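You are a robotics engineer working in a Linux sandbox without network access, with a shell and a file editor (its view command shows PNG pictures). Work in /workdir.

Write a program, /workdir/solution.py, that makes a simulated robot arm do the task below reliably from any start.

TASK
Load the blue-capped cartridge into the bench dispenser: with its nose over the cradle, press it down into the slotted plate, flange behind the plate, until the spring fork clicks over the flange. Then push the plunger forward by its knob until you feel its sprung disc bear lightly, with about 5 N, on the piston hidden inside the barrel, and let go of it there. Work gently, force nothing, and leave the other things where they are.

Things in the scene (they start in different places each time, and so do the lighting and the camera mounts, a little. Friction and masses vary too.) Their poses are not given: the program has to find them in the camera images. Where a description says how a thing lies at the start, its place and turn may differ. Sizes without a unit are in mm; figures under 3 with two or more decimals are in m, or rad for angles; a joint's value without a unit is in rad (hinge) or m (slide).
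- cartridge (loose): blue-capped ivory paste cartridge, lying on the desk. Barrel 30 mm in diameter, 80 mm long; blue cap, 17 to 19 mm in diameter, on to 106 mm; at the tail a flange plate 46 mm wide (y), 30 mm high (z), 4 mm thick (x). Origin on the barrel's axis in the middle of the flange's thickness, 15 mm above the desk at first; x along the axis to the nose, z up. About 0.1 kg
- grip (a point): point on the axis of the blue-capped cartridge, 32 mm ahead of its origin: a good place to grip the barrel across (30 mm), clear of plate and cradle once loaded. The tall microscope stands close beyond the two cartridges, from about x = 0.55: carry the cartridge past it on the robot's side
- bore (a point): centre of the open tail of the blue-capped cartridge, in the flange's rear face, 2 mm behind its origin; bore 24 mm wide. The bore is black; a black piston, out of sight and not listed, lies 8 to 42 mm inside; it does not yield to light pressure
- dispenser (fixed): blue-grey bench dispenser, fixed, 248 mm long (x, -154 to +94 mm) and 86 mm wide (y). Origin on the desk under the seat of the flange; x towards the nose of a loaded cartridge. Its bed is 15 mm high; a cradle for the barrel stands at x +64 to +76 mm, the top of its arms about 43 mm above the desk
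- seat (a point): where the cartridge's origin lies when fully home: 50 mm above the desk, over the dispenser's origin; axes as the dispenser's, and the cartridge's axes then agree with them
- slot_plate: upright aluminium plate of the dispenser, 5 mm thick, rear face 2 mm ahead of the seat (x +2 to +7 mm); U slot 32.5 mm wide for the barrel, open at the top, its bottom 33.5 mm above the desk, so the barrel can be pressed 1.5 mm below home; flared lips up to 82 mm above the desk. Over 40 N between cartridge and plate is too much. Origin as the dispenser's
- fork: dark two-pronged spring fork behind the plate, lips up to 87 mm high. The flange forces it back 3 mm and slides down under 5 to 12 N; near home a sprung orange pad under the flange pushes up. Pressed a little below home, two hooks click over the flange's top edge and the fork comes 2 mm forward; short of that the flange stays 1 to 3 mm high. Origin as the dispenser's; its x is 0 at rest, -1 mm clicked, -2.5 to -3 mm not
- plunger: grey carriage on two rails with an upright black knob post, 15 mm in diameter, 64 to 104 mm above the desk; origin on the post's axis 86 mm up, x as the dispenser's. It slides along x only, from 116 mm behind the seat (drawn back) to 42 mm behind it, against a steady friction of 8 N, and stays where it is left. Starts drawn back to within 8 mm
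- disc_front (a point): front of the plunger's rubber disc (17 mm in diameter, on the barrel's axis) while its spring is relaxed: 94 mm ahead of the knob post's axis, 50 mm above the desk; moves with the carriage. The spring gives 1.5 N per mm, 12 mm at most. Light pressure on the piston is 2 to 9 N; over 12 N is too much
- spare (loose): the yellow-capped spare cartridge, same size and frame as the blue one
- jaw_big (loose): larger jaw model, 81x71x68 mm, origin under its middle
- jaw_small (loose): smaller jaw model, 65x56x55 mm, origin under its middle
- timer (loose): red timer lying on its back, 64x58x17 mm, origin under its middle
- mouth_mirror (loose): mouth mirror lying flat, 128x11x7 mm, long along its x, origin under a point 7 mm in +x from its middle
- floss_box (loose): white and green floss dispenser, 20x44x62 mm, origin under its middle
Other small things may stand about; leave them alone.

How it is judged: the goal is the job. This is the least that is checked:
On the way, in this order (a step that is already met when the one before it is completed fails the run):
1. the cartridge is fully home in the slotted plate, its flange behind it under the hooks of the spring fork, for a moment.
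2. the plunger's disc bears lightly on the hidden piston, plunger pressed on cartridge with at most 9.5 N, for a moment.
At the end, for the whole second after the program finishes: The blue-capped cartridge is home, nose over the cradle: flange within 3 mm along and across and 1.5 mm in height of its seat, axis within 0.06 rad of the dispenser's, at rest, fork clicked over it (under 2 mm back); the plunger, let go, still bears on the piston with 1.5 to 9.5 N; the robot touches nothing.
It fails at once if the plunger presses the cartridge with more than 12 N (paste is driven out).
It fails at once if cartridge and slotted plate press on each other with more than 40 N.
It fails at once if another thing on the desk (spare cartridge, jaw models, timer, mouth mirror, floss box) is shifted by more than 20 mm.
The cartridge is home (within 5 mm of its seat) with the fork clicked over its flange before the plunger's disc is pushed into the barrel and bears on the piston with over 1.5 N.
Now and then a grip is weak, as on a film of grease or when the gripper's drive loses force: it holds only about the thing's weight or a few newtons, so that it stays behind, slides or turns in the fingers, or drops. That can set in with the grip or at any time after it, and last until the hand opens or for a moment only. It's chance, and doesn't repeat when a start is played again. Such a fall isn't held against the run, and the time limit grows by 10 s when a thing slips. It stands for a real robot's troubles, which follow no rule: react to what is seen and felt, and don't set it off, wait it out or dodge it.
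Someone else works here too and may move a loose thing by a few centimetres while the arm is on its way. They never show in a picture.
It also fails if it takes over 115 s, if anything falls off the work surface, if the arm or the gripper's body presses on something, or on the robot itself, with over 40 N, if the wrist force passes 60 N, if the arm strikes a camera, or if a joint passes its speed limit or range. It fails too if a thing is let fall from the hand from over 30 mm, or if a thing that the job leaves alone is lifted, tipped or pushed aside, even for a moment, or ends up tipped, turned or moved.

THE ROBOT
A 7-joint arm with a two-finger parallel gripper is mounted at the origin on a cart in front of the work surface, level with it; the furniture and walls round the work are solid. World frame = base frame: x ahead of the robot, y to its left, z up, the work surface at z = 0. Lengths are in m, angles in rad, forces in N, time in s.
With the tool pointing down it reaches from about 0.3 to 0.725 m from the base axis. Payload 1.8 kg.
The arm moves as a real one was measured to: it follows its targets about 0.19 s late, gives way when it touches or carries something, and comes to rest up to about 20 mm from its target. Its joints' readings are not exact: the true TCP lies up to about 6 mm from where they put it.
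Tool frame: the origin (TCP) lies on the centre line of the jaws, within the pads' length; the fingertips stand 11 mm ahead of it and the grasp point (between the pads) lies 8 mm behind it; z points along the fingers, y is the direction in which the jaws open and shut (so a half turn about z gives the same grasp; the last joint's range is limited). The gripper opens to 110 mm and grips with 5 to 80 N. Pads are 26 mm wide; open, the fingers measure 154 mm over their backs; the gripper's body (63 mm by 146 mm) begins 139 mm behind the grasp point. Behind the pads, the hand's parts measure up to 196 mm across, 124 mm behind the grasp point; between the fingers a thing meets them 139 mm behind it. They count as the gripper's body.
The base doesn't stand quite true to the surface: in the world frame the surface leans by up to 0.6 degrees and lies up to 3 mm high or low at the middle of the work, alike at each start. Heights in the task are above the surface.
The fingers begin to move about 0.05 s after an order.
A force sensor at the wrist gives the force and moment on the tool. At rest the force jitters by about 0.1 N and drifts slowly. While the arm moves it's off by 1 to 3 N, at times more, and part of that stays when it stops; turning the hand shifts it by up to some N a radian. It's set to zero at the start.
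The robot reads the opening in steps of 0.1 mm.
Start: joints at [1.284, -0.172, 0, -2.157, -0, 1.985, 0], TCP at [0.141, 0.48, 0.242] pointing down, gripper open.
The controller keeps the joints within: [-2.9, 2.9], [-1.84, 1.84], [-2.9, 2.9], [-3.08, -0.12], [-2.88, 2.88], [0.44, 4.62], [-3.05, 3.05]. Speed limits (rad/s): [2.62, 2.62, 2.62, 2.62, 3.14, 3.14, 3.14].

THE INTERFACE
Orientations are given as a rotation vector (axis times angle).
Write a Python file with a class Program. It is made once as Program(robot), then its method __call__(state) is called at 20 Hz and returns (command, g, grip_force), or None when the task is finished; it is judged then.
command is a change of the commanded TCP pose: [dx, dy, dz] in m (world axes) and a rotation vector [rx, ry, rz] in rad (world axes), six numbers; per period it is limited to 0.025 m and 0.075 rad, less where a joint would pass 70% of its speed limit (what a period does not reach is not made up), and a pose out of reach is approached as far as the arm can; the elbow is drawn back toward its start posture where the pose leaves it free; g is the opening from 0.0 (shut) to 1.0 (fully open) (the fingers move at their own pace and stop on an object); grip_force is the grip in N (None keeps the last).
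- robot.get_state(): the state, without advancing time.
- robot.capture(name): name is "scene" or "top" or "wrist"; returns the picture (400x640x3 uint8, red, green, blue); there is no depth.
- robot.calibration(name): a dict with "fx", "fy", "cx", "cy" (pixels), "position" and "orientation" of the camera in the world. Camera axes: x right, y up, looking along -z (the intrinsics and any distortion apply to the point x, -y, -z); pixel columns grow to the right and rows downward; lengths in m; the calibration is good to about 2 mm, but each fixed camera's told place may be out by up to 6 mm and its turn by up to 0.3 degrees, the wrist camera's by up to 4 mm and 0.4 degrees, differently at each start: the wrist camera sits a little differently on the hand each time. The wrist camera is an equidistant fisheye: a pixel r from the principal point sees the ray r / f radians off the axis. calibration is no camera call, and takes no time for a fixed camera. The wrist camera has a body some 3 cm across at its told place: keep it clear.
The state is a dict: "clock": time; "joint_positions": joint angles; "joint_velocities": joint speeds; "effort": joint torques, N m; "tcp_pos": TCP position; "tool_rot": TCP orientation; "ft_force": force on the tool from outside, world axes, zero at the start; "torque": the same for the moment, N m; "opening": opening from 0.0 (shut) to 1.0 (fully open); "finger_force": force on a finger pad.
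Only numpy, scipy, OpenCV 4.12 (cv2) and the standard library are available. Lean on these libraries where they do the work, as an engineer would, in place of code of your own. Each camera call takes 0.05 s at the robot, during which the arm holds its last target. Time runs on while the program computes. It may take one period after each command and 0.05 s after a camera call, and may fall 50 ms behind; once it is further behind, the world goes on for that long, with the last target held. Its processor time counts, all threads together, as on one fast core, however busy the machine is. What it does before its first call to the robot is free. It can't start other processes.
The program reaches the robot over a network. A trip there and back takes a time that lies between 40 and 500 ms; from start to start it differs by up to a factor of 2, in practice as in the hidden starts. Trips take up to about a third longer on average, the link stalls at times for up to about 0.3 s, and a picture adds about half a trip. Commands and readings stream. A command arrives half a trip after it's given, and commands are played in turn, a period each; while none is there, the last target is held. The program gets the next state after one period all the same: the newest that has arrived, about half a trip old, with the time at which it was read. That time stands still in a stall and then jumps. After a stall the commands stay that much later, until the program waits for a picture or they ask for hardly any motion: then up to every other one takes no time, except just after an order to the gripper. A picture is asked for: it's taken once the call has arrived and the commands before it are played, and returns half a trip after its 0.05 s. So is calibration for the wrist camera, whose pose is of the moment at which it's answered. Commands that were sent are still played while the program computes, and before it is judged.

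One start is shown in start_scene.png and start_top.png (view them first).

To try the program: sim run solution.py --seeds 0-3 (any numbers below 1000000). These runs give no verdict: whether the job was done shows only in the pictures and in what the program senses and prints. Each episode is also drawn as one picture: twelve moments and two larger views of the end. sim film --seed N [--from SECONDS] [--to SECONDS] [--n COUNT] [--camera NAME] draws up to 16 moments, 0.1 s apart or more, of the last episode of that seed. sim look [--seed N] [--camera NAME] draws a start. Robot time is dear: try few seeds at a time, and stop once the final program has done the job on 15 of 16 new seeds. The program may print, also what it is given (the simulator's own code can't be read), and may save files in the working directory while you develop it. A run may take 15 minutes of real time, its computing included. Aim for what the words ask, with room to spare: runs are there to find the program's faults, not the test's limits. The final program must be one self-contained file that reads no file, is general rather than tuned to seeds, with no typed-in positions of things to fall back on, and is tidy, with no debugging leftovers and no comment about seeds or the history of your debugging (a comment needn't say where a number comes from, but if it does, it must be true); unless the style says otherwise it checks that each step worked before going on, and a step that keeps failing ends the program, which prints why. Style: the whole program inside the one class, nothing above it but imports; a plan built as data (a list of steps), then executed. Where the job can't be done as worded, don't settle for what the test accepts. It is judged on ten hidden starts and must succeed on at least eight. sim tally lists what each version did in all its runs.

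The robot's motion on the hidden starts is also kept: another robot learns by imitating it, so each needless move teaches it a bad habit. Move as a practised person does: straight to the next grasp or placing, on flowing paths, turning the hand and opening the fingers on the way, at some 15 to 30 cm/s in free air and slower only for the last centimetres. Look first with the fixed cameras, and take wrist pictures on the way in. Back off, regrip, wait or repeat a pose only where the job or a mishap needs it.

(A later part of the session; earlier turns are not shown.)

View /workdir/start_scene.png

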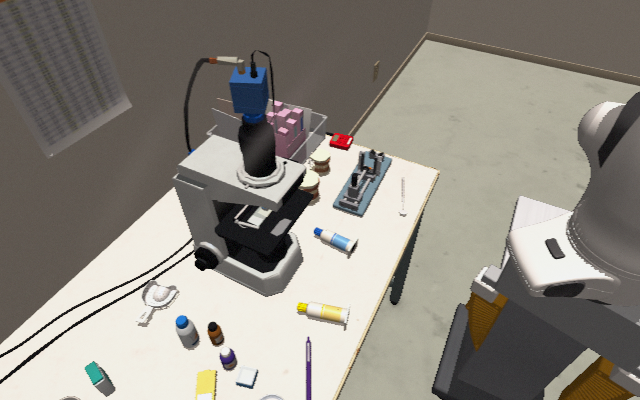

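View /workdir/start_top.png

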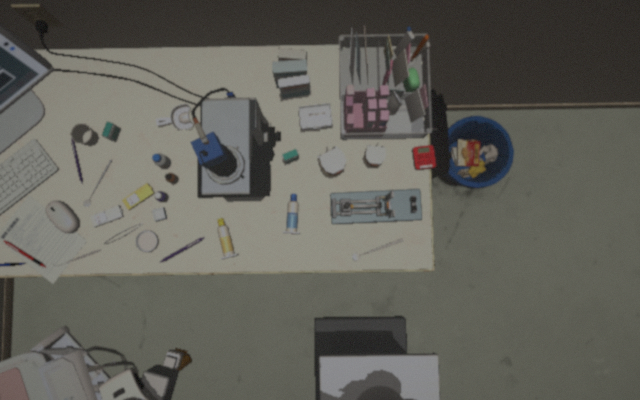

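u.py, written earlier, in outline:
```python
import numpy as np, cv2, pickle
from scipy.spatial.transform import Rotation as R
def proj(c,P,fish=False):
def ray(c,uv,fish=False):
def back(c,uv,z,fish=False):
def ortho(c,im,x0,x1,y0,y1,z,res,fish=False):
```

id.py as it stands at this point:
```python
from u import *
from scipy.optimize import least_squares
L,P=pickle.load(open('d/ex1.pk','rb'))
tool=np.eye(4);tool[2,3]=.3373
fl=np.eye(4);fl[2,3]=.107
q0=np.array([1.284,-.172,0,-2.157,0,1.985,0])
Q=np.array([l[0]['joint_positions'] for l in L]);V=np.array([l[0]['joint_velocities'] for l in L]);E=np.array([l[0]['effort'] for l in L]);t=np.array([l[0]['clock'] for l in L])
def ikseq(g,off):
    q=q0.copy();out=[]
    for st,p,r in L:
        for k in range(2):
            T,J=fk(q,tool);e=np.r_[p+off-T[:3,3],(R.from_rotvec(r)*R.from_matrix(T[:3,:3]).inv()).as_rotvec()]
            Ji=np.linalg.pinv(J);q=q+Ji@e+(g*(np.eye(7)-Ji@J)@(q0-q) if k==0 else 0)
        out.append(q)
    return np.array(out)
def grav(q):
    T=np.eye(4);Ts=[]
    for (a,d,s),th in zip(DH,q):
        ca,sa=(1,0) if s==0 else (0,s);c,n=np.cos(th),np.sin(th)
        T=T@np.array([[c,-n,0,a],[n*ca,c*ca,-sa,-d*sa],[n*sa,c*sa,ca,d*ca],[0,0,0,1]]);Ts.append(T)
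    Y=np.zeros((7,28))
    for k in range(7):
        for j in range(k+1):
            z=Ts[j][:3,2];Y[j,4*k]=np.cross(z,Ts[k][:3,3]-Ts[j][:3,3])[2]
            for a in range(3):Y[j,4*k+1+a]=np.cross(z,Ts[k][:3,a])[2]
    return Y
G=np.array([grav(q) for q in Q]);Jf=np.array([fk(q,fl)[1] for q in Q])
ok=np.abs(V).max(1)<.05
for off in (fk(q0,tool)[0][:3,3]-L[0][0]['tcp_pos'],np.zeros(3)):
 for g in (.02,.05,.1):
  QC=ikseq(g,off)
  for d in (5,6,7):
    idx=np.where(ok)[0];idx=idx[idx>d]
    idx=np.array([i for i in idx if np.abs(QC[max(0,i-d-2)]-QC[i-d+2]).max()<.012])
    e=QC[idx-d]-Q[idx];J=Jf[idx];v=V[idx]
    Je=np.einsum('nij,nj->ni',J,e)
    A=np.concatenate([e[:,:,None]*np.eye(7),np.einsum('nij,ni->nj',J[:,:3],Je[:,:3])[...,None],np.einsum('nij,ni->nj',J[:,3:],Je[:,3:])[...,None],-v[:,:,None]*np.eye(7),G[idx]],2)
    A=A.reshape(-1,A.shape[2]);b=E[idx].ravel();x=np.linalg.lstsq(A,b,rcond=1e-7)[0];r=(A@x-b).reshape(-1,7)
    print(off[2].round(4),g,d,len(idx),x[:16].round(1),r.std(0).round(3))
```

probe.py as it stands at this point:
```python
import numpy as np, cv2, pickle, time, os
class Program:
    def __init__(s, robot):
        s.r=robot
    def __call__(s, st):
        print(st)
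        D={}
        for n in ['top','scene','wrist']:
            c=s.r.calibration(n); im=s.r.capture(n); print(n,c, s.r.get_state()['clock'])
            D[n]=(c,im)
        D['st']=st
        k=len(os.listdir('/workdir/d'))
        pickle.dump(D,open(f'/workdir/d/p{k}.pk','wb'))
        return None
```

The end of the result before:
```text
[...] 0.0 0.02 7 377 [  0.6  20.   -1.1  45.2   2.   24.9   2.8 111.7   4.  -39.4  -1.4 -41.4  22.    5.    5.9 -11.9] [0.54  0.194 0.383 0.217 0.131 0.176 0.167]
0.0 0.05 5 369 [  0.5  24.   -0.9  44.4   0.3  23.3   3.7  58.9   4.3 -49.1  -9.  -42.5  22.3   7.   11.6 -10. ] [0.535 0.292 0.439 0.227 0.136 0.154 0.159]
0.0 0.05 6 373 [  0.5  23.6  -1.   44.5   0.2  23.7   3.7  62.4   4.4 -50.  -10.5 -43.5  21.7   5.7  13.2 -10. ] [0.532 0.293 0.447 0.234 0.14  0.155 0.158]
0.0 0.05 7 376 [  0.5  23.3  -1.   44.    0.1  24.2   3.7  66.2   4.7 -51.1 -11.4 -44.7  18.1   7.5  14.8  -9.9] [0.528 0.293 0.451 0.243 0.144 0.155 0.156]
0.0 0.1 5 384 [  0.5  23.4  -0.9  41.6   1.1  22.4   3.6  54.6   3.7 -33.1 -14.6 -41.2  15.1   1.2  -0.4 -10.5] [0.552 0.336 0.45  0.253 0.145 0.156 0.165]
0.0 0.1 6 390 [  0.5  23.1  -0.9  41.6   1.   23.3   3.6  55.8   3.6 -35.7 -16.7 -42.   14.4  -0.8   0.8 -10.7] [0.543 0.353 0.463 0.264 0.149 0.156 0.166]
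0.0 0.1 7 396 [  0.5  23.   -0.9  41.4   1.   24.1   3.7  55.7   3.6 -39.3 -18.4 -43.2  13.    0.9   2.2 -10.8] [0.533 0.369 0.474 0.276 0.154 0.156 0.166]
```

```bash
cd /workdir; python3 - <<'E'
src=open('id.py').read().split('ok=np')[0];exec(src)
Jt=np.array([fk(q,tool)[1] for q in Q]);XC=np.array([l[1] for l in L]);RC=R.from_rotvec([l[2] for l in L]);X=np.array([l[0]['tcp_pos'] for l in L]);RR=R.from_rotvec([l[0]['tool_rot'] for l in L])
for d in (5,6):
  idx=np.array([i for i in range(d+3,len(L)-3) if np.abs(V[i]).max()<.04 and np.abs(XC[i-d-3]-XC[i-d+3]).max()<.004 and (RC[i-d-3]*RC[i-d+3].inv()).magnitude()<.004])
  ex=np.c_[XC[idx-d]-X[idx],(RC[idx-d]*RR[idx].inv()).as_rotvec()];Ji=np.linalg.pinv(Jt[idx]);n=np.linalg.svd(Jt[idx])[2][:,-1];J=Jf[idx]
  def res(p,ret=0):
    K=np.diag(p[:7])+np.einsum('nij,i,nik->njk',J,np.repeat(p[7:9],3),J)
    e=np.einsum('nij,nj->ni',Ji,ex+np.r_[p[9:12]*1e-3,0,0,0])
    r=E[idx]-np.einsum('nij,nj->ni',K,e-p[12]*V[idx]);m=np.einsum('nij,nj->ni',K,n);m/=np.linalg.norm(m,axis=1)[:,None]
    Pn=np.eye(7)-m[:,:,None]*m[:,None]
    A=(Pn@G[idx]).reshape(-1,28);b=np.einsum('nij,nj->ni',Pn,r).ravel();x=np.linalg.lstsq(A,b,rcond=1e-6)[0]
    if ret: return (b-A@x).reshape(-1,7).std(0),(E[idx]-G[idx]@x),V[idx]
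    return b-A@x
  s=least_squares(res,[40,30,50,25,35,25,10,400,15,0,0,2,.1],loss='soft_l1',f_scale=.03)
  sd,tau,v=res(s.x,1);print(len(idx),s.x.round(2),sd)
  for j in range(7):print(j,np.median(tau[v[:,j]>.004,j]),np.median(tau[v[:,j]<-.004,j]))
E
```

```text
364 [ 39.24  30.29  18.54  27.01  33.48  16.17   4.89 273.64  21.51   3.28   2.64  -2.42   0.09] [0.0986 0.113  0.2056 0.1154 0.0403 0.0402 0.0307]
0 1.3003622786015552 -0.33756392963342996
1 0.630108836643565 -1.063111404455011
2 0.9332569761570584 -0.35288613625304477
3 1.4311238156081885 -0.19185344573702423
4 nan nan
5 1.1570928150287938 -0.18786385740169775
6 0.3520001750572603 -0.3665225996286581
372 [ 36.09  30.82  22.81  28.13  34.06  16.08   5.29 273.03  21.25   1.94   2.51  -1.85   0.1 ] [0.1183 0.1035 0.1851 0.1058 0.0423 0.0448 0.0298]
0 1.3003622786015552 -0.33756392963342996
1 0.4026484925105116 -1.2888025653845077
2 1.0526759507312349 -0.3271165122020311
3 1.2940044499728174 -0.3287681977476673
4 nan nan
5 1.1157431231775203 -0.20950110651136944
6 0.35327803578399564 -0.36628728808960515
numpy/_core/fromnumeric.py:3860: RuntimeWarning: Mean of empty slice.
  return _methods._mean(a, axis=axis, dtype=dtype,
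numpy/_core/_methods.py:144: RuntimeWarning: invalid value encountered in scalar divide
  ret = ret.dtype.type(ret / rcount)
```

```bash
cd /workdir; cat > v1.py <<'E'
from u import *
from scipy.optimize import least_squares
from scipy.ndimage import map_coordinates,gaussian_filter1d
L,P=pickle.load(open('d/ex1.pk','rb'))
def blue(im):
    f=im.astype(np.float32);m=f.min(2);w=np.median(f[m>np.percentile(m,85)],0);f/=w
    return f[...,2]-f[...,0]
def W(p,X): return R.from_euler('z',p[3]).apply(X)+p[:3]
def fit(c,im,p,X,N):
    b=blue(im);p=np.array(p)
    for rng in (14,6,3):
        u=proj(c,W(p,X),1);n=proj(c,W(p,X+N*1e-3),1)-u;n/=np.linalg.norm(n,axis=1)[:,None]
        s=np.arange(-rng,rng+.1,.25);S=u[:,None]+s[:,None]*n[:,None]
        g=-gaussian_filter1d(map_coordinates(b,[S[...,1],S[...,0]],order=1),3,axis=1,order=1)*4
        k=g.argmax(1);ok=(g.max(1)>.012)&(k>0)&(k<len(s)-1)&(u[:,1]>3);t=u+s[k,None]*n
        r=least_squares(lambda p:((proj(c,W(p,X),1)-t)*n).sum(1)[ok],p,loss='cauchy',f_scale=.4,x_scale=[1,1,1,10]);p=r.x
    return p,ok.sum(),np.median(abs(r.fun))
xs=np.linspace(-.146,.086,50);ys=np.r_[-.038:-.026:5j,.026:.038:5j]
X=np.array([[x,s*.043,.0135] for s in(1,-1) for x in xs]+[[x,y,.0135] for x in(-.154,.094) for y in ys]);N=np.array([[0,s,0] for s in(1,-1) for x in xs]+[[s,0,0] for s in(-1,1) for y in ys])
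out=[];obs=[]
for i in (2,3,4,5,6,7):
    c,im=P[i][:2];p,n,e=fit(c,im,[.518,-.009,0,-1.815],X,N);print(i,p,n,e)
    f=im.astype(float);o=(f[...,0]-f[...,2]*1.3-.7*f[...,1]).clip(0);u=proj(c,W(p,[0,0,.035]),1).round().astype(int)
    o=o[u[1]-10:u[1]+11,u[0]-22:u[0]+23];o=(o/o.max()-.3).clip(0);m=cv2.moments(o);uv=u+[m['m10']/m['m00']-22,m['m01']/m['m00']-10];obs.append((c,p,uv))
    for q in proj(c,W(p,X),1): cv2.circle(im,tuple(q.round().astype(int)),0,(255,0,0))
    out.append(cv2.resize(im[:320,230:380],None,fx=2,fy=2))
r=least_squares(lambda x:np.concatenate([proj(c,W(p,x),1)-uv for c,p,uv in obs]),[0,0,.03]);print(r.x,r.fun)
o2=[]
for i in (0,1):
    c,im=P[i][:2];o2.append(ortho(c,im,.39,.53,.32,.41,.03,.0002,1)[:700,:450]);print(c['position'])
cv2.imwrite('m.png',np.vstack([np.hstack(out),np.hstack(o2+o2)])[...,::-1])
E
python3 v1.py
```

View /workdir/m.png

```text
2 [ 0.5185 -0.0146 -0.0036 -1.825 ] 108 0.2238704033232042
3 [ 0.5185 -0.0127 -0.0012 -1.8227] 116 0.23365290684073453
4 [ 0.5217  0.0016  0.0001 -1.8188] 90 0.09886554671457705
5 [ 0.518  -0.0141 -0.0031 -1.8232] 99 0.2311099709585464
6 [ 0.5181 -0.0124 -0.0001 -1.8226] 98 0.21230035477894443
7 [ 0.5181 -0.0128 -0.0002 -1.8225] 116 0.2971402157394559
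[-0.0036 -0.0004  0.045 ] [-0.3482 -2.425  -0.5656 -2.3148  2.1726  5.4353 -1.1074 -2.1982 -0.252  -0.2043 -0.8543 -0.987 ]
[0.3814 0.3874 0.3292]
[0.3853 0.3905 0.2668]
```

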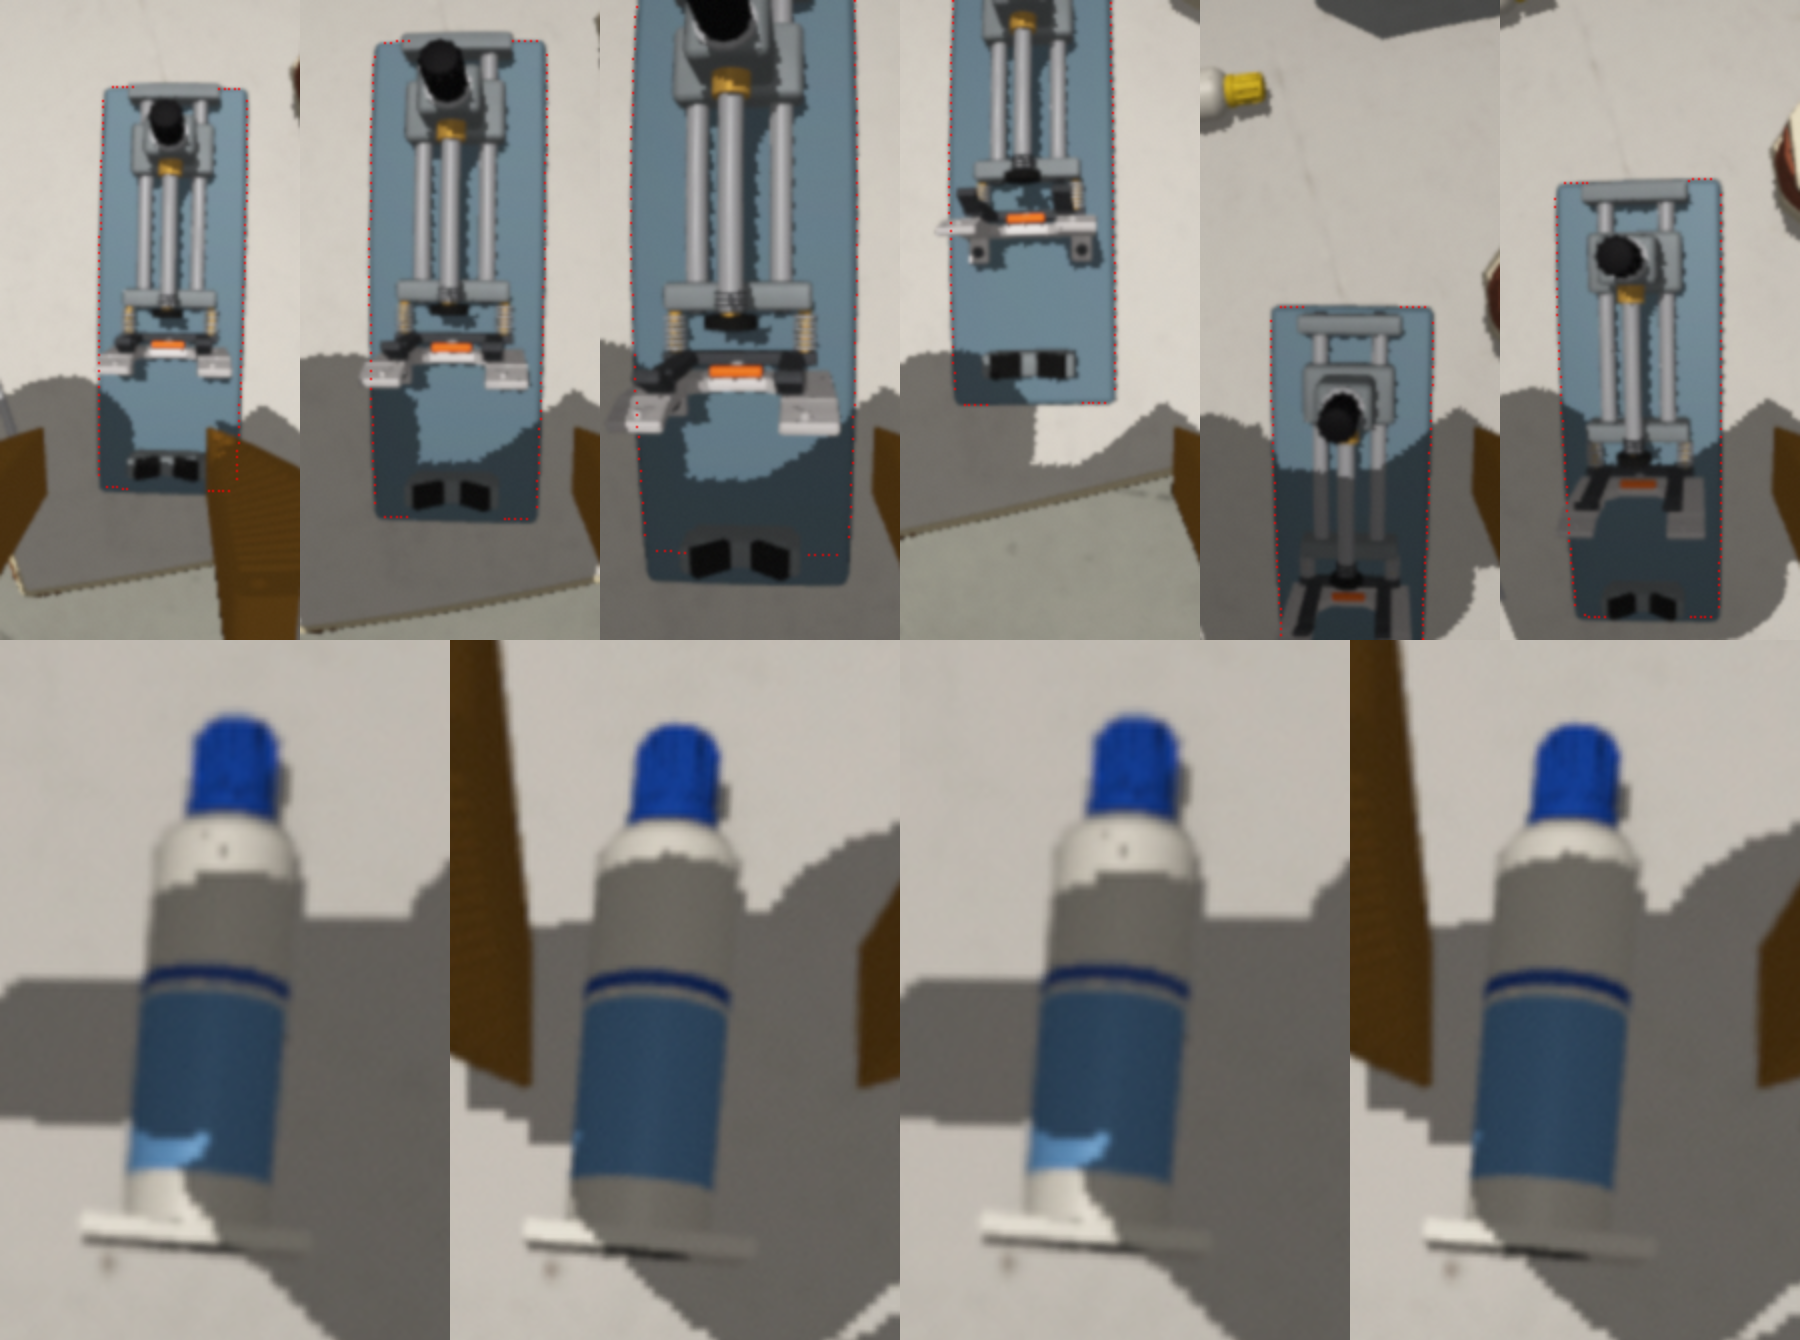

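```bash
cd /workdir; sed -i 's/in (2,3,4,5,6,7)/in (2,3,5,6,7)/; s/^cv2.imwrite.*//' v1.py; python3 v1.py; python3 -c "
from u import *
L,P=pickle.load(open('d/ex1.pk','rb'));D=pickle.load(open('d/p0.pk','rb'))
def f(im):
    f=im.astype(np.float32);m=f.min(2);w=np.median(f[m>np.percentile(m,85)],0);f/=w;print(w)
    return ((f[...,2]-f[...,0])/(f[...,2]+f[...,0]+.1)*300+60).clip(0,255).astype(np.uint8)
I=[D['top'][1],P[1][1],P[3][1]]+[cv2.imread(f'pics/look_{i}.png')[...,::-1] for i in (4,7,10)]
I=[f(i) for i in I];cv2.imwrite('m.png',np.vstack([np.hstack(I[:3]),np.hstack(I[3:])]))"
```

View /workdir/m.png

```text
2 [ 0.5185 -0.0146 -0.0036 -1.825 ] 108 0.2238704033232042
3 [ 0.5185 -0.0127 -0.0012 -1.8227] 116 0.23365290684073453
5 [ 0.518  -0.0141 -0.0031 -1.8232] 99 0.2311099709585464
6 [ 0.5181 -0.0124 -0.0001 -1.8226] 98 0.21230035477894443
7 [ 0.5181 -0.0128 -0.0002 -1.8225] 116 0.2971402157394559
[-0.0012 -0.      0.0417] [ 0.099  -0.6373  0.1304 -0.2076 -0.3323  0.5248  0.2843  0.1978 -0.1252  0.1166]
[0.3814 0.3874 0.3292]
[0.3853 0.3905 0.2668]
[133. 129. 122.]
[194. 188. 179.]
[206. 201. 192.]
[137. 130. 117.]
[137. 132. 124.]
[134. 130. 125.]
```

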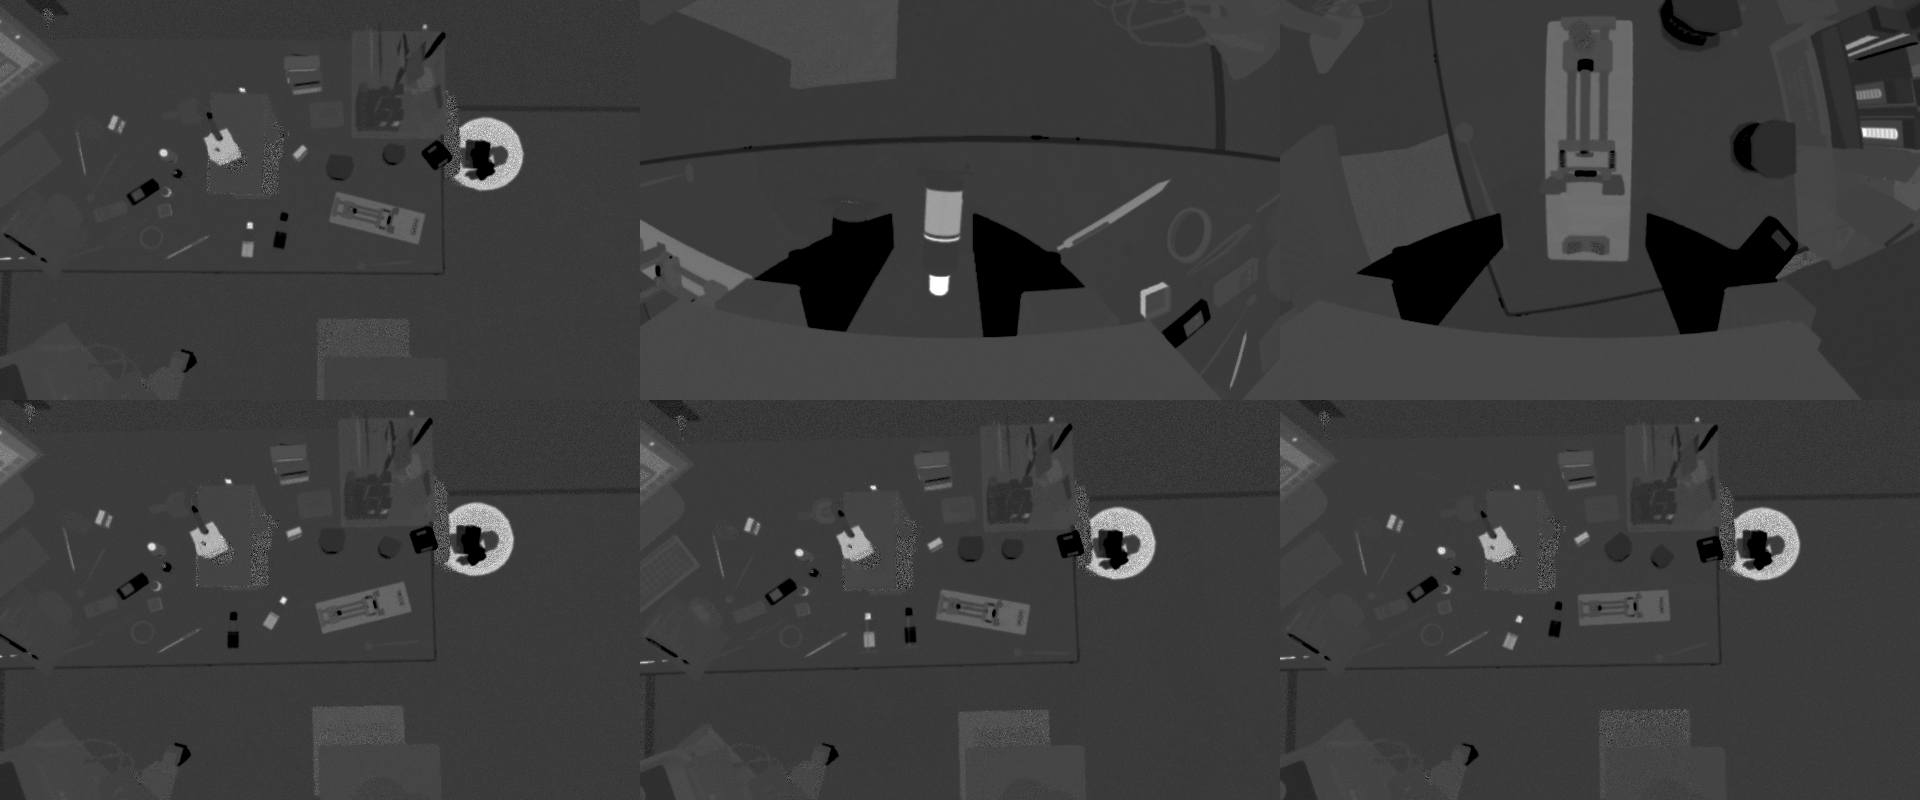

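```bash
cd /workdir; cat > solution.py <<'E'
from collections import deque
from types import SimpleNamespace

import cv2
import numpy as np
from scipy.interpolate import BPoly
from scipy.ndimage import gaussian_filter1d, map_coordinates
from scipy.optimize import least_squares
from scipy.spatial.transform import Rotation


class Program:
    """Loads the blue cartridge into the dispenser and sets the plunger on its piston.

    Poses are 4x4 matrices in the world frame; twists and wrenches are world
    six-vectors at the TCP. Each step of the plan is a generator that yields one
    command a period and returns None, or the reason why it failed.
    """

    DT = 0.05

    # Arm: modified DH rows (a, d, twist in quarter turns) and a spring model of its drives.
    LINKS = ((0, 0.333, 0), (0, 0, -1), (0, 0.316, 1), (0.0825, 0, 1),
             (-0.0825, 0.384, -1), (0, 0, 1), (0.088, 0.107, 1))
    JOINT_STIFFNESS = np.array([40, 30, 30, 27, 34, 18, 6.0])
    FLANGE_STIFFNESS = np.array([300, 300, 300, 20, 20, 20.0])
    JOINT_FRICTION = np.array([0.7, 0.7, 0.6, 0.7, 0.55, 0.55, 0.3])
    ELBOW_RETURN = 0.33
    LEAD = 0.1

    # Hand
    STROKE = 0.110
    JAWS_CLEAR = 0.056
    GRIP_FORCE = 60.0
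    GRIP_X = 0.034

    # Cartridge and dispenser, in their own frames
    RADIUS = 0.015
    SEAT_Z = 0.050
    PAD = np.array([-0.001, 0.0, 0.041])

    # Blueness seen from above: the box round the thing, then (x0, x1, half width, value)
    CARTRIDGE_LOOK = ((-0.008, 0.118, 0.024),
                      ((0.012, 0.054, 0.015, 0.36), (0.087, 0.106, 0.009, 0.65)))
    DISPENSER_LOOK = ((-0.170, 0.110, 0.060),
                      ((-0.154, 0.094, 0.043, 0.20), (-0.148, 0.012, 0.024, 0.08)))

    def __init__(self, robot):
        self.robot = robot
        self.state = None
        self.jaws = self.STROKE
        self.plan = [
            ("survey", self.survey, "survey"),
            ("reach", self.reach, "search"),
            ("grasp", self.grasp, "search"),
            ("carry", self.carry, "search"),
            ("seat", self.seat, "search"),
            ("push", self.push, "push"),
            ("withdraw", self.withdraw, None),
        ]
        self.script = self.execute()

    def __call__(self, state):
        self.state = state
        return next(self.script, None)

    def execute(self):
        self.start_servo()
        for name, step, _ in self.plan:
            self.step = name
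            reason = yield from step()
            if reason:
                print(name, reason)
                return

    # ------------------------------------------------------------------ steps

    def survey(self):
        hand, asked = self.tcp(), self.state["clock"]
        self.lens = self.robot.calibration("wrist")
        self.mount = np.linalg.inv(hand) @ self.pose(self.lens["position"], self.lens["orientation"])
        self.trip = np.clip(self.robot.get_state()["clock"] - asked, 0.05, 0.7)
        view = self.look("top")
        self.cartridge = self.find(view, self.CARTRIDGE_LOOK, (0.52, 0.1, 0.015), (0.25, 0.5), 0.003)
        self.dispenser = self.find(view, self.DISPENSER_LOOK, (0.52, 0.1, 0.015), (0.3, 0.5), 0.004)
        if self.cartridge is None or self.dispenser is None:
            return "cartridge or dispenser not seen"
        self.dispenser = self.dispenser @ self.pose((0, 0, -0.015))
        yield from self.hold(self.DT)

    def reach(self):
        self.jaws = 0.07
        hover = self.hand_over(self.cartridge, self.GRIP_X, 0.06)
        yield from self.move(hover, via=[hover[:3, 3] + (-0.03, 0, 0.05)], speed=0.2)
        yield from self.hold(0.2)
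        view = self.look("wrist")
        found = self.find(view, self.CARTRIDGE_LOOK, self.cartridge[:3, 3], (0.16, 0.16), 0.002)
        if found is None:
            return "cartridge not seen"
        self.cartridge = self.fit(view, found, self.cartridge_outline, (0.01, 0.01, 0.002, 1e-4, 0.005, 0.1))
        if self.cartridge is None:
            return "no fit"

    def grasp(self):
        self.jaws = self.JAWS_CLEAR
        goal = self.hand_over(self.cartridge, self.GRIP_X, 0.001)
        yield from self.move(goal, via=[goal[:3, 3] + (0, 0, 0.04)], speed=0.07)
        yield from self.settle(0.003)
        self.jaws = 0.0
        yield from self.hold(0.5 + self.trip)
        self.held = np.linalg.inv(self.tcp()) @ self.cartridge
        if abs(self.gap() - 2 * self.RADIUS) > 0.004:
            return "missed"

    def carry(self):
        seat = self.dispenser @ self.pose((0, 0, self.SEAT_Z))
        hover = self.hand_over(seat, self.GRIP_X, 0.07)
        start = self.ref[:3, 3]
        via = [start + (0, 0, 0.09), start + (-0.03, -0.03, 0.17), (hover @ self.pose((0.08, 0, -0.04)))[:3, 3]]
        yield from self.move(hover, via=via, speed=0.19)
        yield from self.hold(0.25)
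        view = self.look("wrist")
        hand = self.tcp()
        held = self.fit(view, hand @ self.held, self.cartridge_outline, (0.005, 0.005, 0.002, 1e-4, 0.02, 0.01))
        found = self.find(view, self.DISPENSER_LOOK, self.dispenser[:3, 3] + (0, 0, 0.015), (0.2, 0.2), 0.003, self.yaw(self.dispenser))
        self.held = np.linalg.inv(hand) @ held
        self.dispenser = self.fit(view, found @ self.pose((0, 0, -0.015)), self.bed_outline,
                                  (0.01, 0.01, 0.005, 1e-4, 1e-4, 0.05), self.pad_mark)

    def seat(self):
        def hand_at(height):
            return self.dispenser @ self.pose((-0.001, 0, height)) @ np.linalg.inv(self.held)

        entry = hand_at(0.108)
        yield from self.move(entry, speed=0.04)
        yield from self.settle(0.002)
        self.tare = self.state["ft_force"].copy()
        down = -self.dispenser[:3, 2]
        lever = self.dispenser[:3, 0] * -0.02
        self.pushing = down
        for height in np.arange(0.108, 0.048, -0.03 * self.DT):
            force = np.interp(height, (0.075, 0.095), (7, 0)) * down
            yield self.servo(hand_at(height), np.r_[force, np.cross(lever, force)])
        for press in np.arange(7, 26, 8 * self.DT):
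            force = press * down
            yield self.servo(self.ref, np.r_[force, np.cross(lever, force)])
        yield from self.hold(0.5)
        self.look("wrist")
        yield from self.unload()
        self.look("wrist")
        self.jaws = self.JAWS_CLEAR
        yield from self.hold(0.4)
        self.look("wrist")
        self.pushing = None

    def push(self):
        behind = self.hand_over(self.dispenser, -0.146, 0.088)
        via = [self.ref[:3, 3] + (0, 0, 0.11), self.ref[:3, 3] + (0, 0, 0.11), behind[:3, 3] + (0, 0, 0.07), behind[:3, 3] + (0, 0, 0.07)]

        def shut():
            if self.ref[2, 3] > self.dispenser[2, 3] + 0.1:
                self.jaws = 0.0

        yield from self.move(behind, via=via, speed=0.16, watch=shut)
        yield from self.settle(0.003)
        self.look("wrist")
        self.tare = self.state["ft_force"].copy()
        ahead = self.dispenser[:3, 0]
        self.pushing = ahead
        forces = []
        for x in np.arange(-0.146, -0.03, 0.012 * self.DT):
            load = np.interp(x, (-0.14, -0.13), (0, 8))
            yield self.servo(self.hand_over(self.dispenser, x, 0.088), np.r_[load * ahead, 0, 0, 0])
            forces.append(-self.force() @ ahead)
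            if np.mean(forces[-4:]) > 11.5:
                break
        yield from self.hold(1.5)
        self.look("wrist")

    def withdraw(self):
        yield from self.unload()
        self.pushing = None
        here = self.tcp()
        yield from self.move(self.ref @ self.pose((0.03, 0, -0.06)), via=[(here @ self.pose((0.03, 0, 0)))[:3, 3]], speed=0.1)
        yield from self.hold(0.3)
        self.look("wrist")

    # --------------------------------------------------------------- geometry

    @staticmethod
    def pose(position, rotvec=(0, 0, 0)):
        matrix = np.eye(4)
        matrix[:3, :3] = Rotation.from_rotvec(rotvec).as_matrix()
        matrix[:3, 3] = position
        return matrix

    @staticmethod
    def twist(start, end):
        turn = Rotation.from_matrix(end[:3, :3] @ start[:3, :3].T)
        return np.r_[end[:3, 3] - start[:3, 3], turn.as_rotvec()]

    def shifted(self, pose, twist):
        matrix = self.pose(pose[:3, 3] + twist[:3], twist[3:])
        matrix[:3, :3] = matrix[:3, :3] @ pose[:3, :3]
        return matrix

    @staticmethod
    def place(pose, points):
        return np.asarray(points) @ pose[:3, :3].T + pose[:3, 3]

    @staticmethod
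    def yaw(pose):
        return np.arctan2(pose[1, 0], pose[0, 0])

    def hand_over(self, thing, x, z):
        """Hand pointing down at (x, 0, z) of a thing, jaws across it, camera over its tail."""
        return thing @ self.pose((x, 0, z), (0, np.pi, 0))

    # ---------------------------------------------------------------- sensing

    def tcp(self):
        return self.pose(self.state["tcp_pos"], self.state["tool_rot"])

    def gap(self):
        return self.state["opening"] * self.STROKE

    def force(self):
        return self.state["ft_force"] - self.tare

    def look(self, name):
        """Takes a picture and returns it as a map of blueness, which shadows hardly change."""
        image = self.robot.capture(name).astype(np.float32)
        self.state = self.robot.get_state()
        self.past.extend([self.ref] * self.past.maxlen)
        if name == "wrist":
            lens, camera = self.lens, self.tcp() @ self.mount
        else:
            lens = self.robot.calibration(name)
            camera = self.pose(lens["position"], lens["orientation"])
        sample = image[::4, ::4].reshape(-1, 3)
        level = sample.min(axis=1)
        image /= np.median(sample[level >= np.percentile(level, 85)], axis=0)
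        red, blue = image[..., 0], image[..., 2]
        return SimpleNamespace(lens=lens, camera=camera, fisheye=name == "wrist", image=image,
                               blue=(blue - red) / (blue + red + 0.1))

    @staticmethod
    def project(view, points):
        x, y, z = np.moveaxis((points - view.camera[:3, 3]) @ view.camera[:3, :3] * (1, -1, -1), -1, 0)
        radius = np.hypot(x, y) + 1e-12
        scale = np.arctan2(radius, z) / radius if view.fisheye else 1 / z
        lens = view.lens
        return np.stack([lens["cx"] + lens["fx"] * x * scale, lens["cy"] + lens["fy"] * y * scale], -1)

    def find(self, view, look, centre, half_size, cell, yaw=None):
        """Rough pose of a thing lying level with `centre`, by matching its look on a plan view."""
        xs, ys = (np.arange(c - h, c + h, cell) for c, h in zip(centre, half_size))
        grid = np.stack(np.meshgrid(xs, ys, [centre[2]], indexing="ij"), -1)[:, :, 0]
        pixels = self.project(view, grid).astype(np.float32)
        plan = cv2.remap(np.clip(view.blue, 0, 0.7), pixels, None, cv2.INTER_LINEAR)
        (tail, nose, half), patches = look
        middle = (tail + nose) / 2
        best = (0.0, None)
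        for angle in np.arange(0, 2 * np.pi, 0.1) if yaw is None else yaw + np.arange(-0.1, 0.11, 0.025):
            cos, sin = np.cos(angle), np.sin(angle)
            rows, cols = (np.abs([[cos, sin], [sin, cos]]) @ (nose - middle, half) / cell).astype(int)
            u, v = np.mgrid[-rows:rows + 1, -cols:cols + 1] * cell
            x, y = middle + cos * u + sin * v, np.abs(cos * v - sin * u)
            template = np.zeros(u.shape, np.float32)
            for x0, x1, width, value in patches:
                inside = np.minimum(np.minimum(x - x0, x1 - x), width - y)
                template += (value - template) * np.clip(inside / cell + 0.5, 0, 1)
            misfit, _, (col, row), _ = cv2.minMaxLoc(cv2.matchTemplate(plan, template, cv2.TM_SQDIFF))
            score = 1 - misfit / np.sum(template ** 2)
            if score > best[0]:
                best = (score, self.pose(grid[row + rows, col + cols], (0, 0, angle)) @ self.pose((-middle, 0, 0)))
        self.score = best[0]
        return best[1] if best[0] > 0.3 else None

    def cartridge_outline(self, eye):
        """Points on the edges of label and cap as seen from `eye`, with outward normals."""
        along = np.array([1.0, 0, 0])
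        up = eye * (0, 1, 1) / np.hypot(*eye[1:])
        side = np.cross(up, along)
        edges = []
        for x, radius, sign in ((0.012, self.RADIUS, -1), (0.054, self.RADIUS, 1), (0.106, 0.0085, 1)):
            edges += [(x * along + radius * (np.cos(a) * up + np.sin(a) * side), sign * along)
                      for a in np.linspace(-0.8, 0.8, 10)]
        for sign in (-1, 1):
            edges += [(x * along + sign * self.RADIUS * side, sign * side) for x in np.linspace(0.015, 0.045, 10)]
            edges += [(x * along + sign * 0.009 * side, sign * side) for x in np.linspace(0.093, 0.102, 6)]
        return np.array(edges).transpose(1, 0, 2)

    @staticmethod
    def bed_outline(eye):
        """Points on the top edge of the dispenser's bed, with outward normals."""
        edges = []
        for sign in (-1, 1):
            edges += [((x, sign * 0.043, 0.0135), (0, sign, 0)) for x in np.linspace(-0.146, 0.02, 30)]
            edges += [((-0.154, sign * y, 0.0135), (-1, 0, 0)) for y in np.linspace(0.031, 0.038, 4)]
        return np.array(edges).transpose(1, 0, 2)

    def pad_mark(self, view, dispenser):
        """The orange pad as a point of the dispenser and its pixel; None if it is hidden."""
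        col, row = self.project(view, self.place(dispenser, self.PAD)).round().astype(int)
        patch = view.image[row - 9:row + 10, col - 20:col + 21]
        orange = (patch[..., 0] - patch[..., 1]) / (patch[..., 0] + patch[..., 1] + 0.05)
        moments = cv2.moments(np.clip(orange - 0.2, 0, 0.1))
        if moments["m00"] < 3:
            return None
        return self.PAD, np.array([moments["m10"], moments["m01"]]) / moments["m00"] + (col - 20, row - 9)

    def fit(self, view, guess, outline, doubt, mark=None):
        """Refines a pose on the blue edges; `doubt` is how far the guess may be out on each axis."""
        def posed(change):
            change = change * doubt
            return guess @ self.pose(change[:3], change[3:])

        def misfit(change):
            pose = posed(change)
            gaps = np.sum((self.project(view, self.place(pose, points)) - edges) * normals, axis=1)[seen]
            gaps = np.sign(gaps) * np.sqrt(np.log1p((gaps / 0.5) ** 2))
            marked = 4 * (self.project(view, self.place(pose, spot[0])) - spot[1]) if spot else []
            return np.r_[gaps, marked, change]

        change = np.zeros(6)
        for reach in (9, 5, 3):
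            pose = posed(change)
            points, outward = outline(np.linalg.solve(pose, view.camera[:, 3])[:3])
            pixels = self.project(view, self.place(pose, points))
            normals = self.project(view, self.place(pose, points + 1e-3 * outward)) - pixels
            normals /= np.linalg.norm(normals, axis=1, keepdims=True)
            offsets = np.arange(-reach, reach + 0.1, 0.2)
            lines = pixels[:, None] + offsets[:, None] * normals[:, None]
            profiles = map_coordinates(np.maximum(view.blue, 0), [lines[..., 1], lines[..., 0]], order=1, cval=np.nan)
            drops = -gaussian_filter1d(profiles, 3, axis=1, order=1, mode="nearest") / 0.2
            edges = pixels + offsets[drops.argmax(axis=1), None] * normals
            seen = drops.max(axis=1) > 0.03
            spot = mark(view, pose) if mark else None
            result = least_squares(misfit, change, max_nfev=12, ftol=1e-3)
            change = result.x
        self.share = np.sum(np.abs(result.fun[:seen.sum()]) < 1.3) / len(points)
        return posed(change) if self.share > 0.45 else None

    # ----------------------------------------------------------------- motion

    def start_servo(self):
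        self.ref = self.tcp()
        self.sent = self.ref
        self.past = deque([self.ref] * 24, maxlen=24)
        self.trim = np.zeros(6)
        self.error = np.zeros(6)
        self.load = np.zeros(6)
        self.sliding = np.zeros(7)
        self.tare = np.zeros(3)
        self.pushing = None

    def arm_model(self):
        """Jacobian of the TCP and joint stiffness matrix in the present posture."""
        frame, axes, origins = np.eye(4), [], []
        for (a, d, quarter), angle in zip(self.LINKS, self.state["joint_positions"]):
            frame = frame @ self.pose((a, 0, 0), (quarter * np.pi / 2, 0, 0)) @ self.pose((0, 0, d), (0, 0, angle))
            axes.append(frame[:3, 2])
            origins.append(frame[:3, 3])
        tcp, flange = (np.hstack([np.cross(axes, point - np.array(origins)), axes]).T
                       for point in (self.state["tcp_pos"], frame[:3, 3]))
        return tcp, np.diag(self.JOINT_STIFFNESS) + flange.T * self.FLANGE_STIFFNESS @ flange

    def servo(self, ref, load=None):
        """One command: follow `ref` and exert the wrench `load`, in spite of lag, friction and sag."""
        step = self.twist(self.ref, ref)
        self.ref = ref
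        self.past.append(ref)
        if load is not None:
            self.load = load

        # The reading is old, so it is compared with the nearest reference of about that age.
        hand, age = self.tcp(), int((self.trip + 0.08) / self.DT)
        recent = list(self.past)[-age - 5:len(self.past) - max(age - 3, 0)]
        then = min(recent, key=lambda pose: np.linalg.norm(pose[:3, 3] - hand[:3, 3]))
        self.error = self.twist(hand, then)
        pace = self.twist(recent[0], recent[-1]) / (len(recent) * self.DT)
        gain = 0.6 / (self.trip + 0.25) / (1 + (np.linalg.norm(pace * (1, 1, 1, 0.2, 0.2, 0.2)) / 0.1) ** 2)
        nudge = gain * self.DT * np.clip(self.error, -np.repeat((0.008, 0.03), 3), np.repeat((0.008, 0.03), 3))
        if self.pushing is not None:
            nudge[:3] -= self.pushing * (self.pushing @ nudge[:3])
            nudge[:3] *= np.linalg.norm(self.load) == 0
        self.trim = np.clip(self.trim + nudge, -np.repeat((0.02, 0.08), 3), np.repeat((0.02, 0.08), 3))

        jacobian, stiffness = self.arm_model()
        swivel = np.linalg.svd(jacobian)[2][-1]
        elbow = -self.ELBOW_RETURN * self.DT * self.state["joint_positions"][2] * swivel[2] * swivel / max(swivel[2] ** 2, 0.1)
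        travel = np.linalg.pinv(jacobian) @ (step + nudge) + elbow
        self.sliding = np.clip(self.sliding + np.clip(travel / 0.003, -0.3, 0.3), -1, 1)
        torque = self.JOINT_FRICTION * self.sliding + jacobian.T @ self.load
        target = self.shifted(ref, step * self.LEAD / self.DT + self.trim + jacobian @ np.linalg.solve(stiffness, torque))

        command = self.twist(self.sent, target)
        command /= max(1, np.linalg.norm(command[:3]) / 0.022, np.linalg.norm(command[3:]) / 0.072)
        self.sent = self.shifted(self.sent, command)
        return command, self.jaws / self.STROKE, self.GRIP_FORCE

    def move(self, goal, via=(), speed=0.2, watch=None):
        """Glides to `goal` along a Bezier curve; stops early with the reason if `watch` gives one."""
        start = self.ref
        curve = BPoly(np.array([start[:3, 3], *via, goal[:3, 3]])[:, None], [0, 1])
        points = curve(np.linspace(0, 1, 200))
        lengths = np.r_[0, np.cumsum(np.linalg.norm(np.diff(points, axis=0), axis=1))]
        turn = self.twist(start, goal)[3:]
        duration = max(lengths[-1] / speed, np.linalg.norm(turn) / 0.85, 0.4)
        for u in np.linspace(0, 1, int(duration / self.DT) + 1)[1:]:
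            share = u * u * (3 - 2 * u)
            position = [np.interp(share * lengths[-1], lengths, axis) for axis in points.T]
            yield self.servo(self.shifted(start, np.r_[position - start[:3, 3], share * turn]))
            reason = watch() if watch else None
            if reason:
                return reason

    def hold(self, duration):
        for _ in range(round(duration / self.DT)):
            yield self.servo(self.ref)

    def settle(self, tolerance):
        """Holds still, though not for long, until the hand is on its way to within `tolerance`."""
        for _ in range(24):
            if np.linalg.norm(self.error[:3]) < tolerance and np.linalg.norm(self.error[3:]) < 0.02:
                return
            yield self.servo(self.ref)

    def unload(self):
        load = self.load
        for share in np.linspace(1, 0, 9)[1:]:
            yield self.servo(self.ref, share * load)
E
cat > dbg.txt <<'E'


import pickle, os, time
Base = Program
class Program(Base):
    def __init__(s, robot):
        Base.__init__(s, robot); s.L=[]; s.V=[]; s.F=[]; s.step=''
    def __call__(s, st):
        try: out=Base.__call__(s, st)
        except Exception:
            import traceback; print(traceback.format_exc()); out=None
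        s.L.append(dict(st=s.state,step=s.step,ref=s.ref,sent=s.sent,err=s.error,trim=s.trim,load=s.load,sl=s.sliding,tare=s.tare,jaws=s.jaws,disp=getattr(s,'dispenser',None),held=getattr(s,'held',None)))
        if out is None or len(s.L)%2000==0:
            k=len([f for f in os.listdir('/workdir/d') if f[0]=='r'])
            print('log',k,'trip %.2f'%s.trip,'mount',(s.mount[:3,3]*1e3).round(1))
            pickle.dump((s.L,s.V,s.F),open(f'/workdir/d/r{k}.pk','wb'))
        return out
    def look(s,name):
        v=Base.look(s,name); s.V.append(dict(vars(v),image=(v.image*180).clip(0,255).astype(np.uint8),blue=v.blue.astype(np.float16),name=name,step=s.step,st=s.state,i=len(s.L))); return v
    def find(s,*a,**k):
        r=Base.find(s,*a,**k); s.F.append((len(s.V)-1,'find',r,getattr(s,'score',0))); return r
    def fit(s,v,g,o,*a,**k):
        r=Base.fit(s,v,g,o,*a,**k); s.F.append((len(s.V)-1,o.__name__,r,getattr(s,'share',0),g)); return r
E
cat > go.sh <<'E'
cat solution.py dbg.txt > dev.py; sim run dev.py --seeds $1
E
cat > an.py <<'E'
import sys
from u import *
from solution import Program as S
from types import SimpleNamespace as NS
s=S(None)
def load(k): return pickle.load(open(f'd/r{k}.pk','rb'))
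def view(v): return NS(**dict(v,blue=v['blue'].astype(np.float32),image=v['image'].astype(np.float32)/180))
def fits(k):
    L,V,F=load(k)
    for f in F: print(' ',f[0],V[f[0]]['step'],f[1],None if f[2] is None else (f[2][:3,3]*1e3).round(1),None if f[2] is None else R.from_matrix(f[2][:3,:3]).as_euler('xyz').round(3),round(float(f[3]),2))
def table(k,steps,n=3):
    L,V,F=load(k)
    for i,l in enumerate(L):
        if l['step'] in steps and i%n==0:
            st=l['st'];H=s.pose(st['tcp_pos'],st['tool_rot']);D=l['disp'] if l['step'] in('seat','push','withdraw','release') else np.eye(4);Di=np.linalg.inv(D);Rd=Di[:3,:3]
            X=l['held'] if l['step']=='seat' else np.eye(4)
            f=lambda a,w=6,p=1:' '.join(f'{x:{w}.{p}f}' for x in a)
            print(f"{i:4d} {st['clock']:5.2f} {l['step'][:5]:5s} ref",f((Di@l['ref']@X)[:3,3]*1e3),'| is',f((Di@H@X)[:3,3]*1e3),'| e',f(Rd@l['err'][:3]*1e3,5),f(Rd@l['err'][3:]*1e3,3,0),'| F',f(Rd@(st['ft_force']-l['tare']),5),'| ld %.0f gap %.1f ff %.0f'%(np.linalg.norm(l['load'][:3]),st['opening']*110,st['finger_force']))
def pics(k):
    L,V,F=load(k);out=[]
    for j,v in enumerate(V):
        if v['name']!='wrist':continue
        K=3;im=cv2.resize(v['image'],None,fx=K,fy=K,interpolation=cv2.INTER_CUBIC)
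        for f in F:
            if f[0]==j and f[1]!='find':
                p=f[2] if f[2] is not None else f[4]
                pts=getattr(s,f[1])(np.linalg.solve(p,v['camera'][:,3])[:3])[0]
                for q in s.project(view(v),s.place(p,pts)): cv2.circle(im,tuple(((q+.5)*K).astype(int)),1,(255,0,0),-1)
        out.append(im[:330*K,220*K:380*K])
    return out
def sheet(out,n=4):
    out+=[out[0]*0]*(-len(out)%n);cv2.imwrite('m.png',np.vstack([np.hstack(out[i:i+n]) for i in range(0,len(out),n)])[...,::-1])
E
cat > t0.py <<'E'
from an import *
import time
L,P=pickle.load(open('d/ex1.pk','rb'));D=pickle.load(open('d/p0.pk','rb'))
class Rb:
    def capture(s,n): return s.im
    def calibration(s,n): return s.c
    def get_state(s): return s.st
rb=s.robot=Rb();s.state=rb.st=D['st'];s.start_servo();s.lens=D['wrist'][0];s.mount=np.linalg.inv(s.tcp())@s.pose(s.lens['position'],s.lens['orientation'])
for n in('top','scene'):
  rb.c,rb.im=D[n];v=s.look(n);t=time.time()
  c=s.find(v,s.CARTRIDGE_LOOK,(.52,.1,.015),(.25,.5),.003);print(c[:3,3],s.yaw(c),s.score,time.time()-t)
  d=s.find(v,s.DISPENSER_LOOK,(.52,.1,.015),(.3,.5),.004);print(d[:3,3],s.yaw(d),s.score,time.time()-t)
for i in(0,1):
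  rb.c,rb.im,rb.st,_=P[i];v=s.look('wrist');t=time.time();g=s.find(v,s.CARTRIDGE_LOOK,c[:3,3],(.16,.16),.002);f=s.fit(v,g,s.cartridge_outline,(.01,.01,.01,1e-4,.005,.1));print(g[:3,3],f[:3,3],s.yaw(f),s.score,s.share,time.time()-t)
for i in(2,3,4,5,6,7):
  rb.c,rb.im,rb.st,_=P[i];v=s.look('wrist');t=time.time();g=s.find(v,s.DISPENSER_LOOK,d[:3,3],(.2,.2),.003,s.yaw(d));f=s.fit(v,g@s.pose((0,0,-.015)),s.bed_outline,(.01,.01,.01,1e-4,1e-4,.1),s.pad_mark);print(g[:3,3],f[:3,3],s.yaw(f),s.score,s.share,time.time()-t)
E
python3 t0.py
```

```text
[0.4072 0.3726 0.015 ] -0.08318530717958629 0.8086487 0.1894824504852295
[ 0.5177 -0.0053  0.015 ] -1.7831853071795865 0.7594467 0.2962930202484131
[0.4012 0.3696 0.015 ] -0.08318530717958629 0.82691675 0.1816253662109375
[0.524  0.0569 0.015 ] 1.2999999999999998 0.6042789 0.3065211772918701
[0.4144 0.3701 0.015 ] [0.4126 0.3704 0.0109] -0.08734283754806255 0.9455915 1.0 0.1035623550415039
[0.4144 0.3721 0.015 ] [0.4111 0.3716 0.0127] -0.08350499434578058 0.91458535 0.9838709677419355 0.15343666076660156
[0.5323 0.042  0.015 ] [ 0.5331  0.0412 -0.0033] 1.3170087962680195 0.6637236 0.8235294117647058 0.06848597526550293
[0.5323 0.045  0.015 ] [ 0.533   0.0439 -0.0013] 1.3197362400252093 0.71786886 0.9705882352941176 0.06872439384460449
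[0.5323 0.042  0.015 ] [0.533  0.0459 0.0001] 1.3218738567442658 0.69094825 0.9411764705882353 0.07234787940979004
[0.5323 0.042  0.015 ] [ 0.5331  0.0439 -0.0031] 1.3177973566587615 0.62436545 0.9852941176470589 0.06908559799194336
[0.5323 0.045  0.015 ] [ 0.5329  0.0451 -0.0006] 1.3186732786161899 0.66181207 0.7205882352941176 0.06537032127380371
[0.5323 0.042  0.015 ] [ 0.5324  0.0425 -0.001 ] 1.3184800434602648 0.7226244 0.9411764705882353 0.06363201141357422
```

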